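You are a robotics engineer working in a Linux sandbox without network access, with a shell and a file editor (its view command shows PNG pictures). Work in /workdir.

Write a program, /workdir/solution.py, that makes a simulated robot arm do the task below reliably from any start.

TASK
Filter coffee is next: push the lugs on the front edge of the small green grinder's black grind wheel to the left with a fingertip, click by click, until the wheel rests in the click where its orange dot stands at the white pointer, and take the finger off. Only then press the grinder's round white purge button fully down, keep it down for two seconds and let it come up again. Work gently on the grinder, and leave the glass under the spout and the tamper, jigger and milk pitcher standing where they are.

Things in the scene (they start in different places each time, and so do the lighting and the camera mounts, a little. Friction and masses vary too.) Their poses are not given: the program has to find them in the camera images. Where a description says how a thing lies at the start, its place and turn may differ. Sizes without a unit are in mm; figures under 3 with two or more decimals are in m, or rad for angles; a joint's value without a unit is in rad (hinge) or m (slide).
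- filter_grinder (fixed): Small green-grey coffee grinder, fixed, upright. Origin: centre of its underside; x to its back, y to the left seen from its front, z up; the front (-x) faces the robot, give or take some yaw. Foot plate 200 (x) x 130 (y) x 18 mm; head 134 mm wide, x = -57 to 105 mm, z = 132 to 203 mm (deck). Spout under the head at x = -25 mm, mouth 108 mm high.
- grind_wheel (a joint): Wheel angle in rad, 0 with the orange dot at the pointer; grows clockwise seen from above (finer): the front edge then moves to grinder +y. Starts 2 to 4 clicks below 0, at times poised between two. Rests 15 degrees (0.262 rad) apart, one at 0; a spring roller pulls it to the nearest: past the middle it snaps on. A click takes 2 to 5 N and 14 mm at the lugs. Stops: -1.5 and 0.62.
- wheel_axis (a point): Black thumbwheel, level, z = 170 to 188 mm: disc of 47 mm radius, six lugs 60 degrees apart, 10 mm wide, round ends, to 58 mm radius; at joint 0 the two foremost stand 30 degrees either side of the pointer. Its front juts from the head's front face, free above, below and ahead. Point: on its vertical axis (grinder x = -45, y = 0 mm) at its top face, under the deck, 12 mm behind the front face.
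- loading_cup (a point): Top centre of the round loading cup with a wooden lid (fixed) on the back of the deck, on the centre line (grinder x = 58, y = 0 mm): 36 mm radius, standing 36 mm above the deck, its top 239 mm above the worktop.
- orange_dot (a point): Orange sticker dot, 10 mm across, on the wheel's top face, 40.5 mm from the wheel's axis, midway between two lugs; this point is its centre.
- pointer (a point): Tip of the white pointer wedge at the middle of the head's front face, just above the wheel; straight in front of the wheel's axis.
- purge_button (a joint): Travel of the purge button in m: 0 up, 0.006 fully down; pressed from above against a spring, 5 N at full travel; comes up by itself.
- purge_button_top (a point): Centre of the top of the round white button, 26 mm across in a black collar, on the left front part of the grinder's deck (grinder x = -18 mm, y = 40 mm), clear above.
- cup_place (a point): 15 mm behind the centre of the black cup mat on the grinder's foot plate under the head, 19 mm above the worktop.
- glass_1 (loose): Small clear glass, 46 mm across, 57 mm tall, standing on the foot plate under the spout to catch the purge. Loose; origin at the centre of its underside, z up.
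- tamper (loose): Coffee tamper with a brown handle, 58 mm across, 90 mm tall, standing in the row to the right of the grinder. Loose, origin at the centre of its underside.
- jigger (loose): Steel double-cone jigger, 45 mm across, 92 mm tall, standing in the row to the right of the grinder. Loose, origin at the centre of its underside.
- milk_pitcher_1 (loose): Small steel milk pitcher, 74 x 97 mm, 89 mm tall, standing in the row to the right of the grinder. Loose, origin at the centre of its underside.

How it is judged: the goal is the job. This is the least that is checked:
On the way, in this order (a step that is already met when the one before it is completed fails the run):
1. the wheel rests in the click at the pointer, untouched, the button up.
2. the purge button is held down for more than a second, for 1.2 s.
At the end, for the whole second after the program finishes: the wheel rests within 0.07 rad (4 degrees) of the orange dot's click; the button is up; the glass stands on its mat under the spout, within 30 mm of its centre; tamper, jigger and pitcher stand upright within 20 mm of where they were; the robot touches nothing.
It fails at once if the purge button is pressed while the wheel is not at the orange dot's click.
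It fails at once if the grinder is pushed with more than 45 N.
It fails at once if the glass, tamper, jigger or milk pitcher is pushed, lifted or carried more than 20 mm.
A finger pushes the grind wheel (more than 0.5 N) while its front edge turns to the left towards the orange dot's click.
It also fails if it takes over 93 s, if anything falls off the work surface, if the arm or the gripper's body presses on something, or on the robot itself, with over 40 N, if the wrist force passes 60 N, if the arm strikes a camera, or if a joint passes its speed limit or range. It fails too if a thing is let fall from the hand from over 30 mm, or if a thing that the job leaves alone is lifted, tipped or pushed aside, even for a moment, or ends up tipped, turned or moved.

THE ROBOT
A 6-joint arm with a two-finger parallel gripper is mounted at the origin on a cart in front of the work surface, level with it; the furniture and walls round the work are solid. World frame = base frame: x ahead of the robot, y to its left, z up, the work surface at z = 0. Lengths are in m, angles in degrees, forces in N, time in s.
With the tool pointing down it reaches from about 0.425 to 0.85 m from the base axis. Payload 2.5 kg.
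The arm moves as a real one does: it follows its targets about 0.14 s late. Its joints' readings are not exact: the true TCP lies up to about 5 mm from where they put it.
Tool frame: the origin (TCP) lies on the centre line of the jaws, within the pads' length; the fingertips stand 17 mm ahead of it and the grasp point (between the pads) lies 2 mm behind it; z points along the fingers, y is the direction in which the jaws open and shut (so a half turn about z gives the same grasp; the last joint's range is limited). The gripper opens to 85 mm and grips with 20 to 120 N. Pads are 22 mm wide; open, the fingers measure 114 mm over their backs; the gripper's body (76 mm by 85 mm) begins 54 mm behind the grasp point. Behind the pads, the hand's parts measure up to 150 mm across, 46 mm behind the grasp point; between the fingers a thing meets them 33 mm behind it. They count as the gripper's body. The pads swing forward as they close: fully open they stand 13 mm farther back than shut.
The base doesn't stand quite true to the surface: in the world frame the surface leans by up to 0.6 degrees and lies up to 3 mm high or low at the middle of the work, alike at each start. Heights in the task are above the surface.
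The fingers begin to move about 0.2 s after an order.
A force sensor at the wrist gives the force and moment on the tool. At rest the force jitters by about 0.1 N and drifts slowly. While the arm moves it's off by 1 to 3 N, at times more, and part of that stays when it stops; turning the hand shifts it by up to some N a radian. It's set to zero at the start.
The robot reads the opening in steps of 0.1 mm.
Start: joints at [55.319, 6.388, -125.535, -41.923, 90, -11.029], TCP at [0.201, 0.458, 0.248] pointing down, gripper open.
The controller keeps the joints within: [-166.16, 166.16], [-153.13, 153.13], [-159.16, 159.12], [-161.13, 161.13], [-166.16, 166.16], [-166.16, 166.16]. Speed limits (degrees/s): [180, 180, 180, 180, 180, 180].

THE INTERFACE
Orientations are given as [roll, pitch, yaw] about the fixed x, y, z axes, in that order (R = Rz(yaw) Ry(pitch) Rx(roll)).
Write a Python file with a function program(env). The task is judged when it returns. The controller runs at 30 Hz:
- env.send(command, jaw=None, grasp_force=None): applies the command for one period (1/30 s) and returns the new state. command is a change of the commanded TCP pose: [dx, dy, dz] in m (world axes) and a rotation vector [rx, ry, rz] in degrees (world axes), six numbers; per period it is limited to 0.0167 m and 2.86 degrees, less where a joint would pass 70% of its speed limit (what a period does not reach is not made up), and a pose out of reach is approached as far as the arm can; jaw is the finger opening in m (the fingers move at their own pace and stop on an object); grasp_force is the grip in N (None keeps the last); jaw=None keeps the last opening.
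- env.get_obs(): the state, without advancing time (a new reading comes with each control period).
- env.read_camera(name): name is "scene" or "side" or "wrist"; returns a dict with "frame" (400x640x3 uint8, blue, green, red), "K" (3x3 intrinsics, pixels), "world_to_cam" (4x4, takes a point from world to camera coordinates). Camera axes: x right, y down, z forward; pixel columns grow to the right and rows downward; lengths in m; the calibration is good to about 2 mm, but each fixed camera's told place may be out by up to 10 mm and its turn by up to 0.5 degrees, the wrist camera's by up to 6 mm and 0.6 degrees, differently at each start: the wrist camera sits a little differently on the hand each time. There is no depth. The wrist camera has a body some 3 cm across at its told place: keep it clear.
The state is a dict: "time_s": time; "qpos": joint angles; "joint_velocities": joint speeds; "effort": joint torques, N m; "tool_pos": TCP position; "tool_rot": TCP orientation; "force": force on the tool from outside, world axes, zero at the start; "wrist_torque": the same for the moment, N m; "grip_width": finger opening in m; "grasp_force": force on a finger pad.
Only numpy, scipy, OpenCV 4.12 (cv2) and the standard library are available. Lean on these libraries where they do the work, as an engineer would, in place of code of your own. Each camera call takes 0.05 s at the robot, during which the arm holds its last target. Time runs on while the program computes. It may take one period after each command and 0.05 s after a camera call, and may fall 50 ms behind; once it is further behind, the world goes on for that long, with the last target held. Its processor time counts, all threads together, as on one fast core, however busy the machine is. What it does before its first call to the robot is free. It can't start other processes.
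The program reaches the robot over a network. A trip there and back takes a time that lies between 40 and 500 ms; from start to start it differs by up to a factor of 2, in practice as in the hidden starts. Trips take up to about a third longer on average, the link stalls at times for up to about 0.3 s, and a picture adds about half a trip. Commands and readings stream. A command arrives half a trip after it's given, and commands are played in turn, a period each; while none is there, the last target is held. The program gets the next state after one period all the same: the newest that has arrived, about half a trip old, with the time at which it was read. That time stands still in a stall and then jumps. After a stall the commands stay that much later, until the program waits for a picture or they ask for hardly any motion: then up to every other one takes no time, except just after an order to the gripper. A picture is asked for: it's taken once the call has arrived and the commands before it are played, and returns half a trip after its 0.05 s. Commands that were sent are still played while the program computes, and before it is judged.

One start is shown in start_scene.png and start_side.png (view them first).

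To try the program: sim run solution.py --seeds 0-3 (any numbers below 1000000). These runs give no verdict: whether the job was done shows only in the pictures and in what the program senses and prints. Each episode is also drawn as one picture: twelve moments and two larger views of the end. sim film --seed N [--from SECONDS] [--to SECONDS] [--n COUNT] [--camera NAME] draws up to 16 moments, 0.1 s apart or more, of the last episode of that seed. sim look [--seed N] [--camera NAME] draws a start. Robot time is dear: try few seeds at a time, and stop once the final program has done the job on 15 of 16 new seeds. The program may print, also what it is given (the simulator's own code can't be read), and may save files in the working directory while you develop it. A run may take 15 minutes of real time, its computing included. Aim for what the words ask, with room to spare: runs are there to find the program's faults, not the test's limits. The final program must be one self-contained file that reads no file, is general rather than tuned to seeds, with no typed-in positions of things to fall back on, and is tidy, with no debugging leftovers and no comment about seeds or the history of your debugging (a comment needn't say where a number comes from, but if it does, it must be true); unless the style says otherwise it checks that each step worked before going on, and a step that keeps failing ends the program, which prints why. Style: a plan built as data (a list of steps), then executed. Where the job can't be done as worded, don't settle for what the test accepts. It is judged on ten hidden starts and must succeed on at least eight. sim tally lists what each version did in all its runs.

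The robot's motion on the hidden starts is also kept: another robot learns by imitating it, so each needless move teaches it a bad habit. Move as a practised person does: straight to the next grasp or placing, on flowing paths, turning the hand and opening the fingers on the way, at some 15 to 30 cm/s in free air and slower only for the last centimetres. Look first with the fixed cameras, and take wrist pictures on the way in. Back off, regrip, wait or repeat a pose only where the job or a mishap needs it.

View /workdir/start_scene.png

View /workdir/start_side.png

```bash
cd /workdir; ls -la; sim --help; sim run --help; sim look --help; sim film --help; nproc; python3 -V
```

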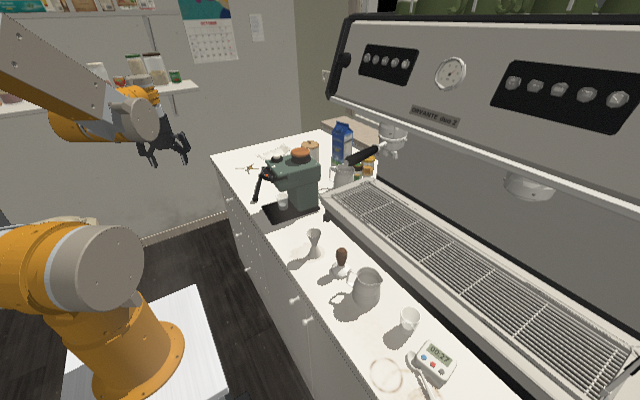

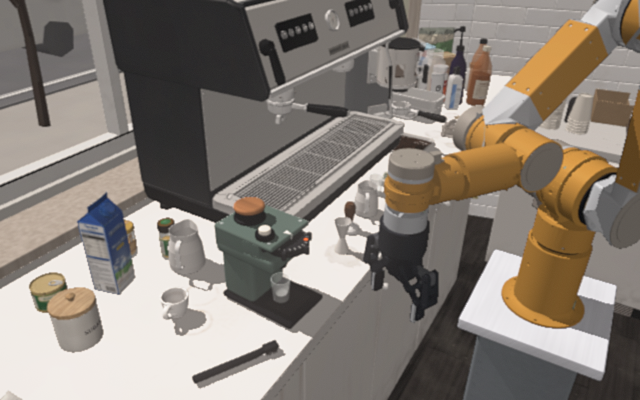

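```text
total 772
drwxr-xr-x  3 agent agent   4096 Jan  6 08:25 .
drwxr-xr-x 23 root  root    4096 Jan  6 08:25 ..
drwxr-xr-x  2 agent agent   4096 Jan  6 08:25 pics
-rw-r--r--  1 agent agent 428638 Jan  1  1970 start_scene.png
-rw-r--r--  1 agent agent 345243 Jan  1  1970 start_side.png
usage: sim [-h] {run,look,film,tally} ...

positional arguments:
  {run,look,film,tally}

options:
  -h, --help            show this help message and exit
usage: sim run [-h] [--seeds SEEDS] [--film] program

positional arguments:
  program

options:
  -h, --help     show this help message and exit
  --seeds SEEDS
  --film
usage: sim look [-h] [--seed SEED] [--camera CAMERA]

options:
  -h, --help       show this help message and exit
  --seed SEED
  --camera CAMERA
usage: sim film [-h] [--seed SEED] [--from START] [--to STOP] [--n N]
                [--camera CAMERA]

options:
  -h, --help       show this help message and exit
  --seed SEED
  --from START
  --to STOP
  --n N
  --camera CAMERA
4
Python 3.13.15
```

```bash
cd /workdir; for s in 0 1 2; do sim look --seed $s; done; sim look --seed 0 --camera wrist; ls -la pics; sim tally
```

```text
picture: /workdir/pics/look_1.png
picture: /workdir/pics/look_2.png
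picture: /workdir/pics/look_3.png
picture: /workdir/pics/look_4.png
total 1516
drwxr-xr-x 2 agent agent   4096 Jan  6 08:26 .
drwxr-xr-x 3 agent agent   4096 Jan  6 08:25 ..
-rw-r--r-- 1 agent agent 415798 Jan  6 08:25 look_1.png
-rw-r--r-- 1 agent agent 435271 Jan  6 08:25 look_2.png
-rw-r--r-- 1 agent agent 432024 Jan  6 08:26 look_3.png
-rw-r--r-- 1 agent agent 251332 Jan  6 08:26 look_4.png
no runs yet
```

View /workdir/pics/look_1.png

View /workdir/pics/look_2.png

View /workdir/pics/look_4.png

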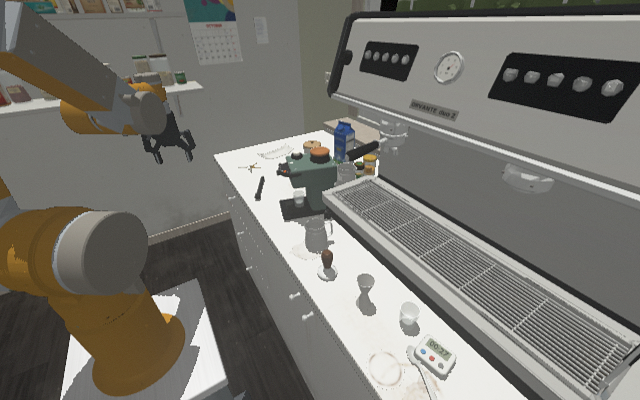

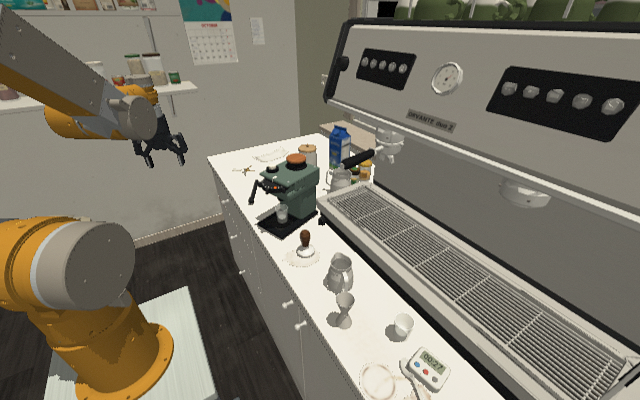

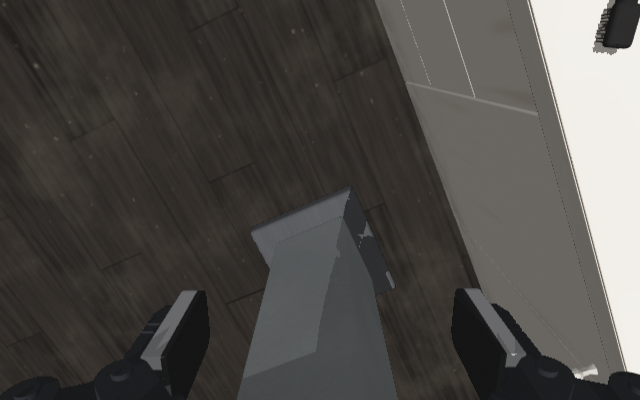

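```bash
cd /workdir; mkdir -p d; cat > probe0.py <<'E'
import numpy as np, pickle, time, os
def program(env):
    np.set_printoptions(precision=4,suppress=True)
    o=env.get_obs(); print(o)
    out={'obs':o}
    for c in ['scene','side','wrist']:
        r=env.read_camera(c); out[c]=r
        print(c,r['K'],np.linalg.inv(r['world_to_cam']),env.get_obs()['time_s'])
    n=len([f for f in os.listdir('d') if f.startswith('start')])
    pickle.dump(out,open(f'd/start{n}.pkl','wb'))
E
sim run probe0.py --seeds 0-0; ls d
```

```text
seed 0: ran (2.46 s)
  peaks (forces smoothed over 0.04 s; joint_speed as a share of its limit): {'wrist_N': 0.02, 'joint_speed': 0.0}
  printed:
    {'time_s': 0.0, 'qpos': array([  55.3184,    6.6769, -125.5393,  -41.6657,   89.9999,  -11.0298]), 'joint_velocities': array([ 0.0378, -0.025 , -0.0972, -0.0774, -0.1001,  0.    ]), 'effort': array([ -0.0393, -26.1976,  22.1319,  -5.8029,  -0.0001,   0.0031]), 'tool_pos': array([0.1998, 0.4569, 0.2448]), 'tool_rot': array([-179.8948,    0.5404,   66.3487]), 'force': array([0., 0., 0.]), 'wrist_torque': array([-0.0001, -0.0009,  0.0006]), 'grasp_force': 0.0, 'grip_width': 0.085436}
    scene [[274.1127   0.     319.5967]
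     [  0.     274.1127 203.8856]
     [  0.       0.       1.    ]] [[ 0.853  -0.3131  0.4176  0.1879]
     [-0.521  -0.4624  0.7175 -0.5086]
     [-0.0316 -0.8296 -0.5575  0.6268]
     [ 0.      0.      0.      1.    ]] 0.2833
    side [[525.903    0.     317.2348]
     [  0.     525.903  196.674 ]
     [  0.       0.       1.    ]] [[-0.8605 -0.2434  0.4475 -0.0528]
     [-0.5091  0.4392 -0.7402  1.0815]
     [-0.0164 -0.8648 -0.5018  0.8192]
     [ 0.      0.      0.      1.    ]] 0.6583
    wrist [[418.0348   0.     324.4467]
     [  0.     418.0348 201.9016]
     [  0.       0.       1.    ]] [[ 0.9152 -0.382  -0.1281  0.2313]
     [-0.4029 -0.8701 -0.2839  0.5282]
     [-0.003   0.3114 -0.9503  0.3705]
     [ 0.      0.      0.      1.    ]] 1.05
1 run
start0.pkl
```

```bash
cd /workdir; for s in 0 1 2 3 4 5 6 7 8 9 10 11; do for c in side scene; do p=$(sim look --seed $s --camera $c | awk '{print $2}'); cp $p d/look_${c}_$s.png; done; done
python3 -c "
import cv2,numpy as np
for c,(x0,y0,w,h,k) in dict(side=(160,150,220,200,2),scene=(235,125,110,120,4)).items():
    t=[cv2.resize(cv2.imread(f'd/look_{c}_{s}.png')[y0:y0+h,x0:x0+w],None,fx=k,fy=k,interpolation=cv2.INTER_CUBIC) for s in range(12)]
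    cv2.imwrite(f'd/m_{c}.png',np.vstack([np.hstack(t[i:i+4]) for i in (0,4,8)]))
"
```

View /workdir/d/m_side.png

View /workdir/d/m_scene.png

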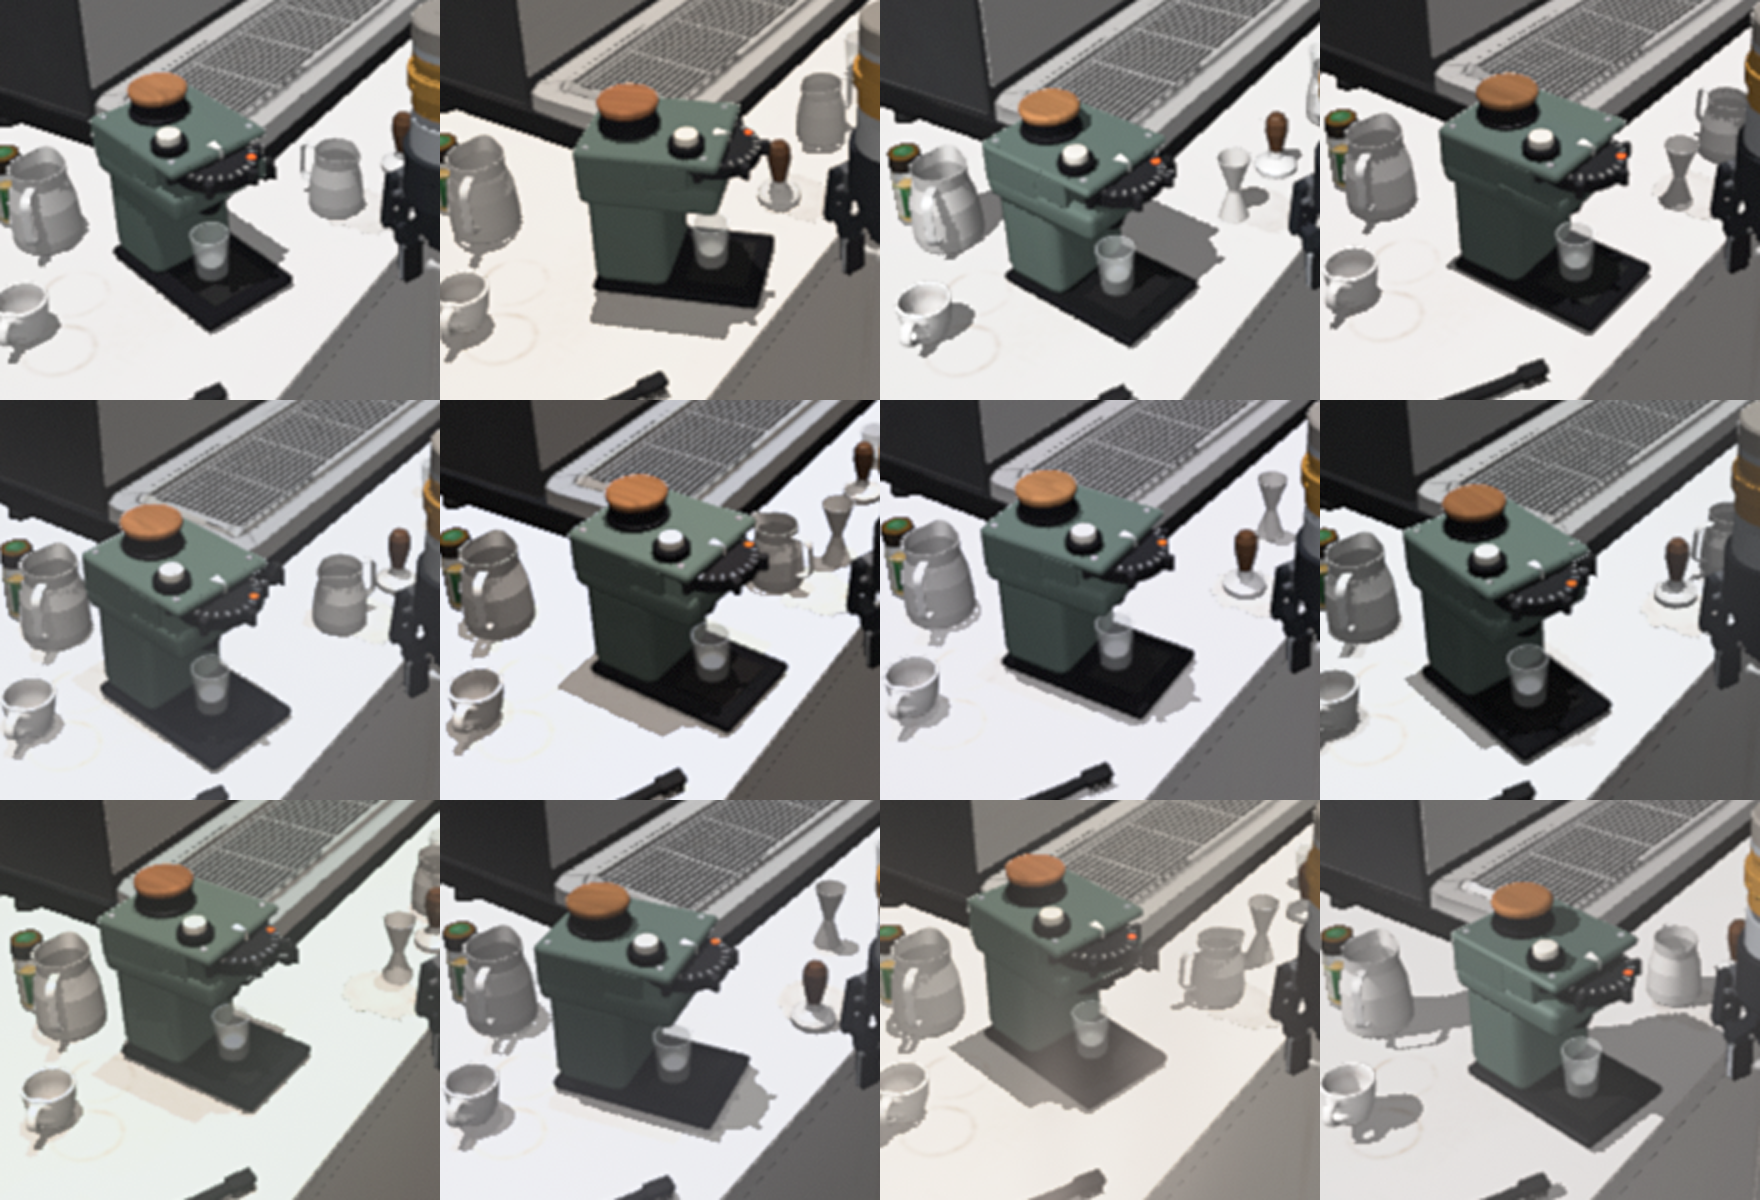

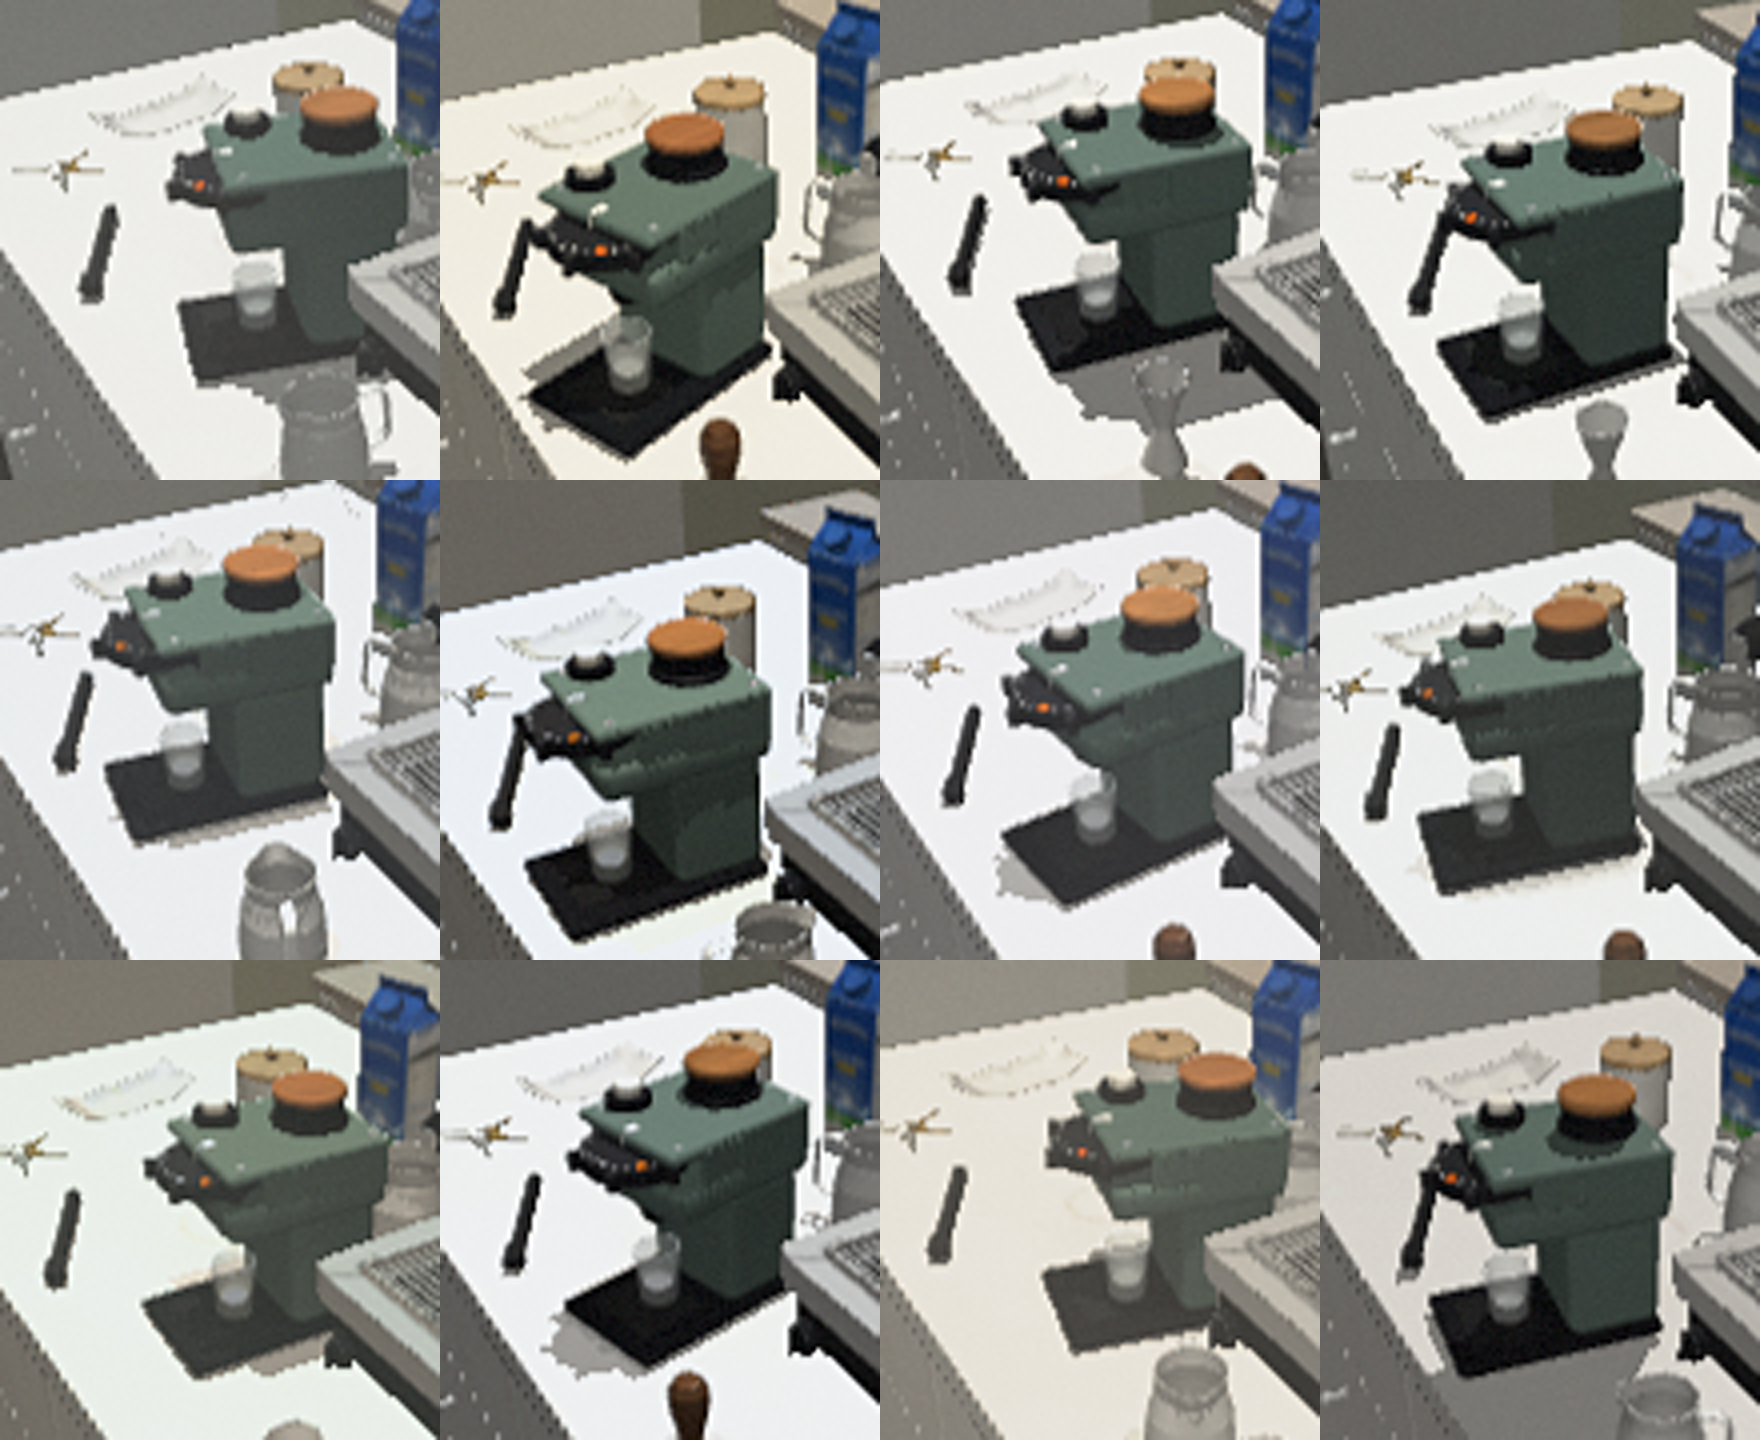

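```bash
cd /workdir; cat > t1.py <<'E'
import cv2,numpy as np,pickle
np.set_printoptions(precision=4,suppress=True)
d=pickle.load(open('d/start0.pkl','rb'))
def ray(r,uv):
    T=np.linalg.inv(r['world_to_cam']); v=T[:3,:3]@np.linalg.solve(r['K'],[*uv,1]); return T[:3,3],v
def hit(r,uv,z):
    o,v=ray(r,uv); return o+v*(z-o[2])/v[2]
print(np.abs(d['side']['frame'].astype(int)-cv2.imread('d/look_side_0.png')).mean())
for n,uv,z in [('lid',(238.5,194),.239),('btn',(244.5,216.5),.22),('dot',(285,228),.188)]: print(n,hit(d['side'],uv,z))
for n,uv,z in [('lid',(319.5,150.5),.239),('btn',(296.5,153),.22),('dot',(284.5,171),.188)]: print(n,hit(d['scene'],uv,z))
print('handle',hit(d['scene'],(350,160),.26))
for s in range(12):
    im=cv2.imread(f'd/look_side_{s}.png'); h=cv2.cvtColor(im,cv2.COLOR_BGR2HSV)
    m=cv2.inRange(h,(3,80,90),(22,255,255)); n,l,st,c=cv2.connectedComponentsWithStats(m)
    print(s,[(c[i].round().tolist(),int(st[i,4]),np.median(h[l==i],0).tolist()) for i in range(1,n) if 200<c[i][0]<310 and 170<c[i][1]<260 and st[i,4]>4])
    g=cv2.inRange(h,(45,25,25),(100,160,220))[150:350,200:320]>0
    print('   green',g.sum(),np.percentile(h[150:350,200:320][g],[10,50,90],axis=0).T.tolist())
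E
python3 t1.py
```

```text
0.6962708333333333
lid [0.6241 0.3006 0.239 ]
btn [0.5747 0.346  0.22  ]
dot [0.5023 0.3012 0.188 ]
lid [0.6564 0.2826 0.239 ]
btn [0.5978 0.3513 0.22  ]
dot [0.5224 0.3032 0.188 ]
handle [0.6697 0.12   0.26  ]
0 [([238.0, 194.0], 381, [12.0, 136.0, 181.0]), ([285.0, 228.0], 20, [9.0, 184.0, 177.5])]
   green 3801 [[77.0, 79.0, 83.0], [32.0, 36.0, 39.0], [60.0, 75.0, 127.0]]
1 [([253.0, 200.0], 444, [11.0, 147.0, 177.0])]
   green 4430 [[68.0, 70.0, 73.0], [27.0, 30.0, 33.0], [61.0, 71.0, 124.0]]
2 [([244.0, 203.0], 444, [13.0, 139.0, 184.0]), ([297.0, 230.0], 23, [8.0, 172.0, 159.0])]
   green 4330 [[77.0, 79.0, 82.0], [33.0, 36.0, 39.0], [59.0, 101.0, 127.0]]
3 [([253.0, 195.0], 416, [13.0, 138.0, 157.0])]
   green 4463 [[75.0, 78.0, 81.0], [29.0, 34.0, 37.0], [52.0, 57.0, 125.0]]
4 [([235.0, 210.0], 429, [12.0, 134.0, 184.0]), ([286.0, 248.0], 20, [10.0, 133.0, 148.0])]
   green 2123 [[74.0, 76.0, 81.0], [25.0, 32.0, 34.0], [71.0, 133.0, 136.0]]
5 [([258.0, 195.0], 427, [12.0, 149.0, 189.0])]
   green 4062 [[66.0, 70.0, 75.0], [27.0, 29.0, 33.0], [41.0, 48.0, 138.0]]
6 [([242.0, 194.0], 430, [13.0, 136.0, 187.0]), ([300.0, 221.0], 19, [10.0, 174.0, 162.0])]
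   green 4436 [[81.0, 83.0, 87.0], [33.0, 36.0, 39.0], [55.0, 67.0, 129.0]]
7 [([237.0, 200.0], 410, [13.0, 141.0, 159.0]), ([285.0, 241.0], 20, [11.0, 180.0, 161.5])]
   green 4248 [[76.0, 78.0, 83.0], [33.0, 38.0, 43.0], [41.0, 47.0, 129.0]]
8 [([241.0, 190.0], 380, [12.0, 139.0, 170.0]), ([295.0, 214.0], 16, [10.0, 135.5, 151.0])]
   green 1376 [[60.0, 62.0, 64.0], [25.0, 27.0, 29.0], [94.5, 129.0, 131.0]]
9 [([238.0, 199.0], 424, [13.0, 136.0, 159.5]), ([297.0, 220.0], 19, [9.0, 136.0, 167.0])]
   green 1758 [[76.0, 78.0, 81.0], [26.0, 31.0, 33.0], [69.0, 126.0, 128.0]]
10 [([237.0, 184.0], 395, [12.0, 128.0, 178.0]), ([286.0, 218.0], 18, [7.0, 136.5, 183.0])]
   green 119 [[65.0, 65.0, 67.2], [25.0, 26.0, 27.0], [115.0, 124.0, 127.0]]
11 [([260.0, 200.0], 440, [13.0, 126.0, 165.0])]
   green 2432 [[74.0, 76.0, 78.0], [25.0, 27.0, 29.0], [108.0, 115.0, 128.0]]
```

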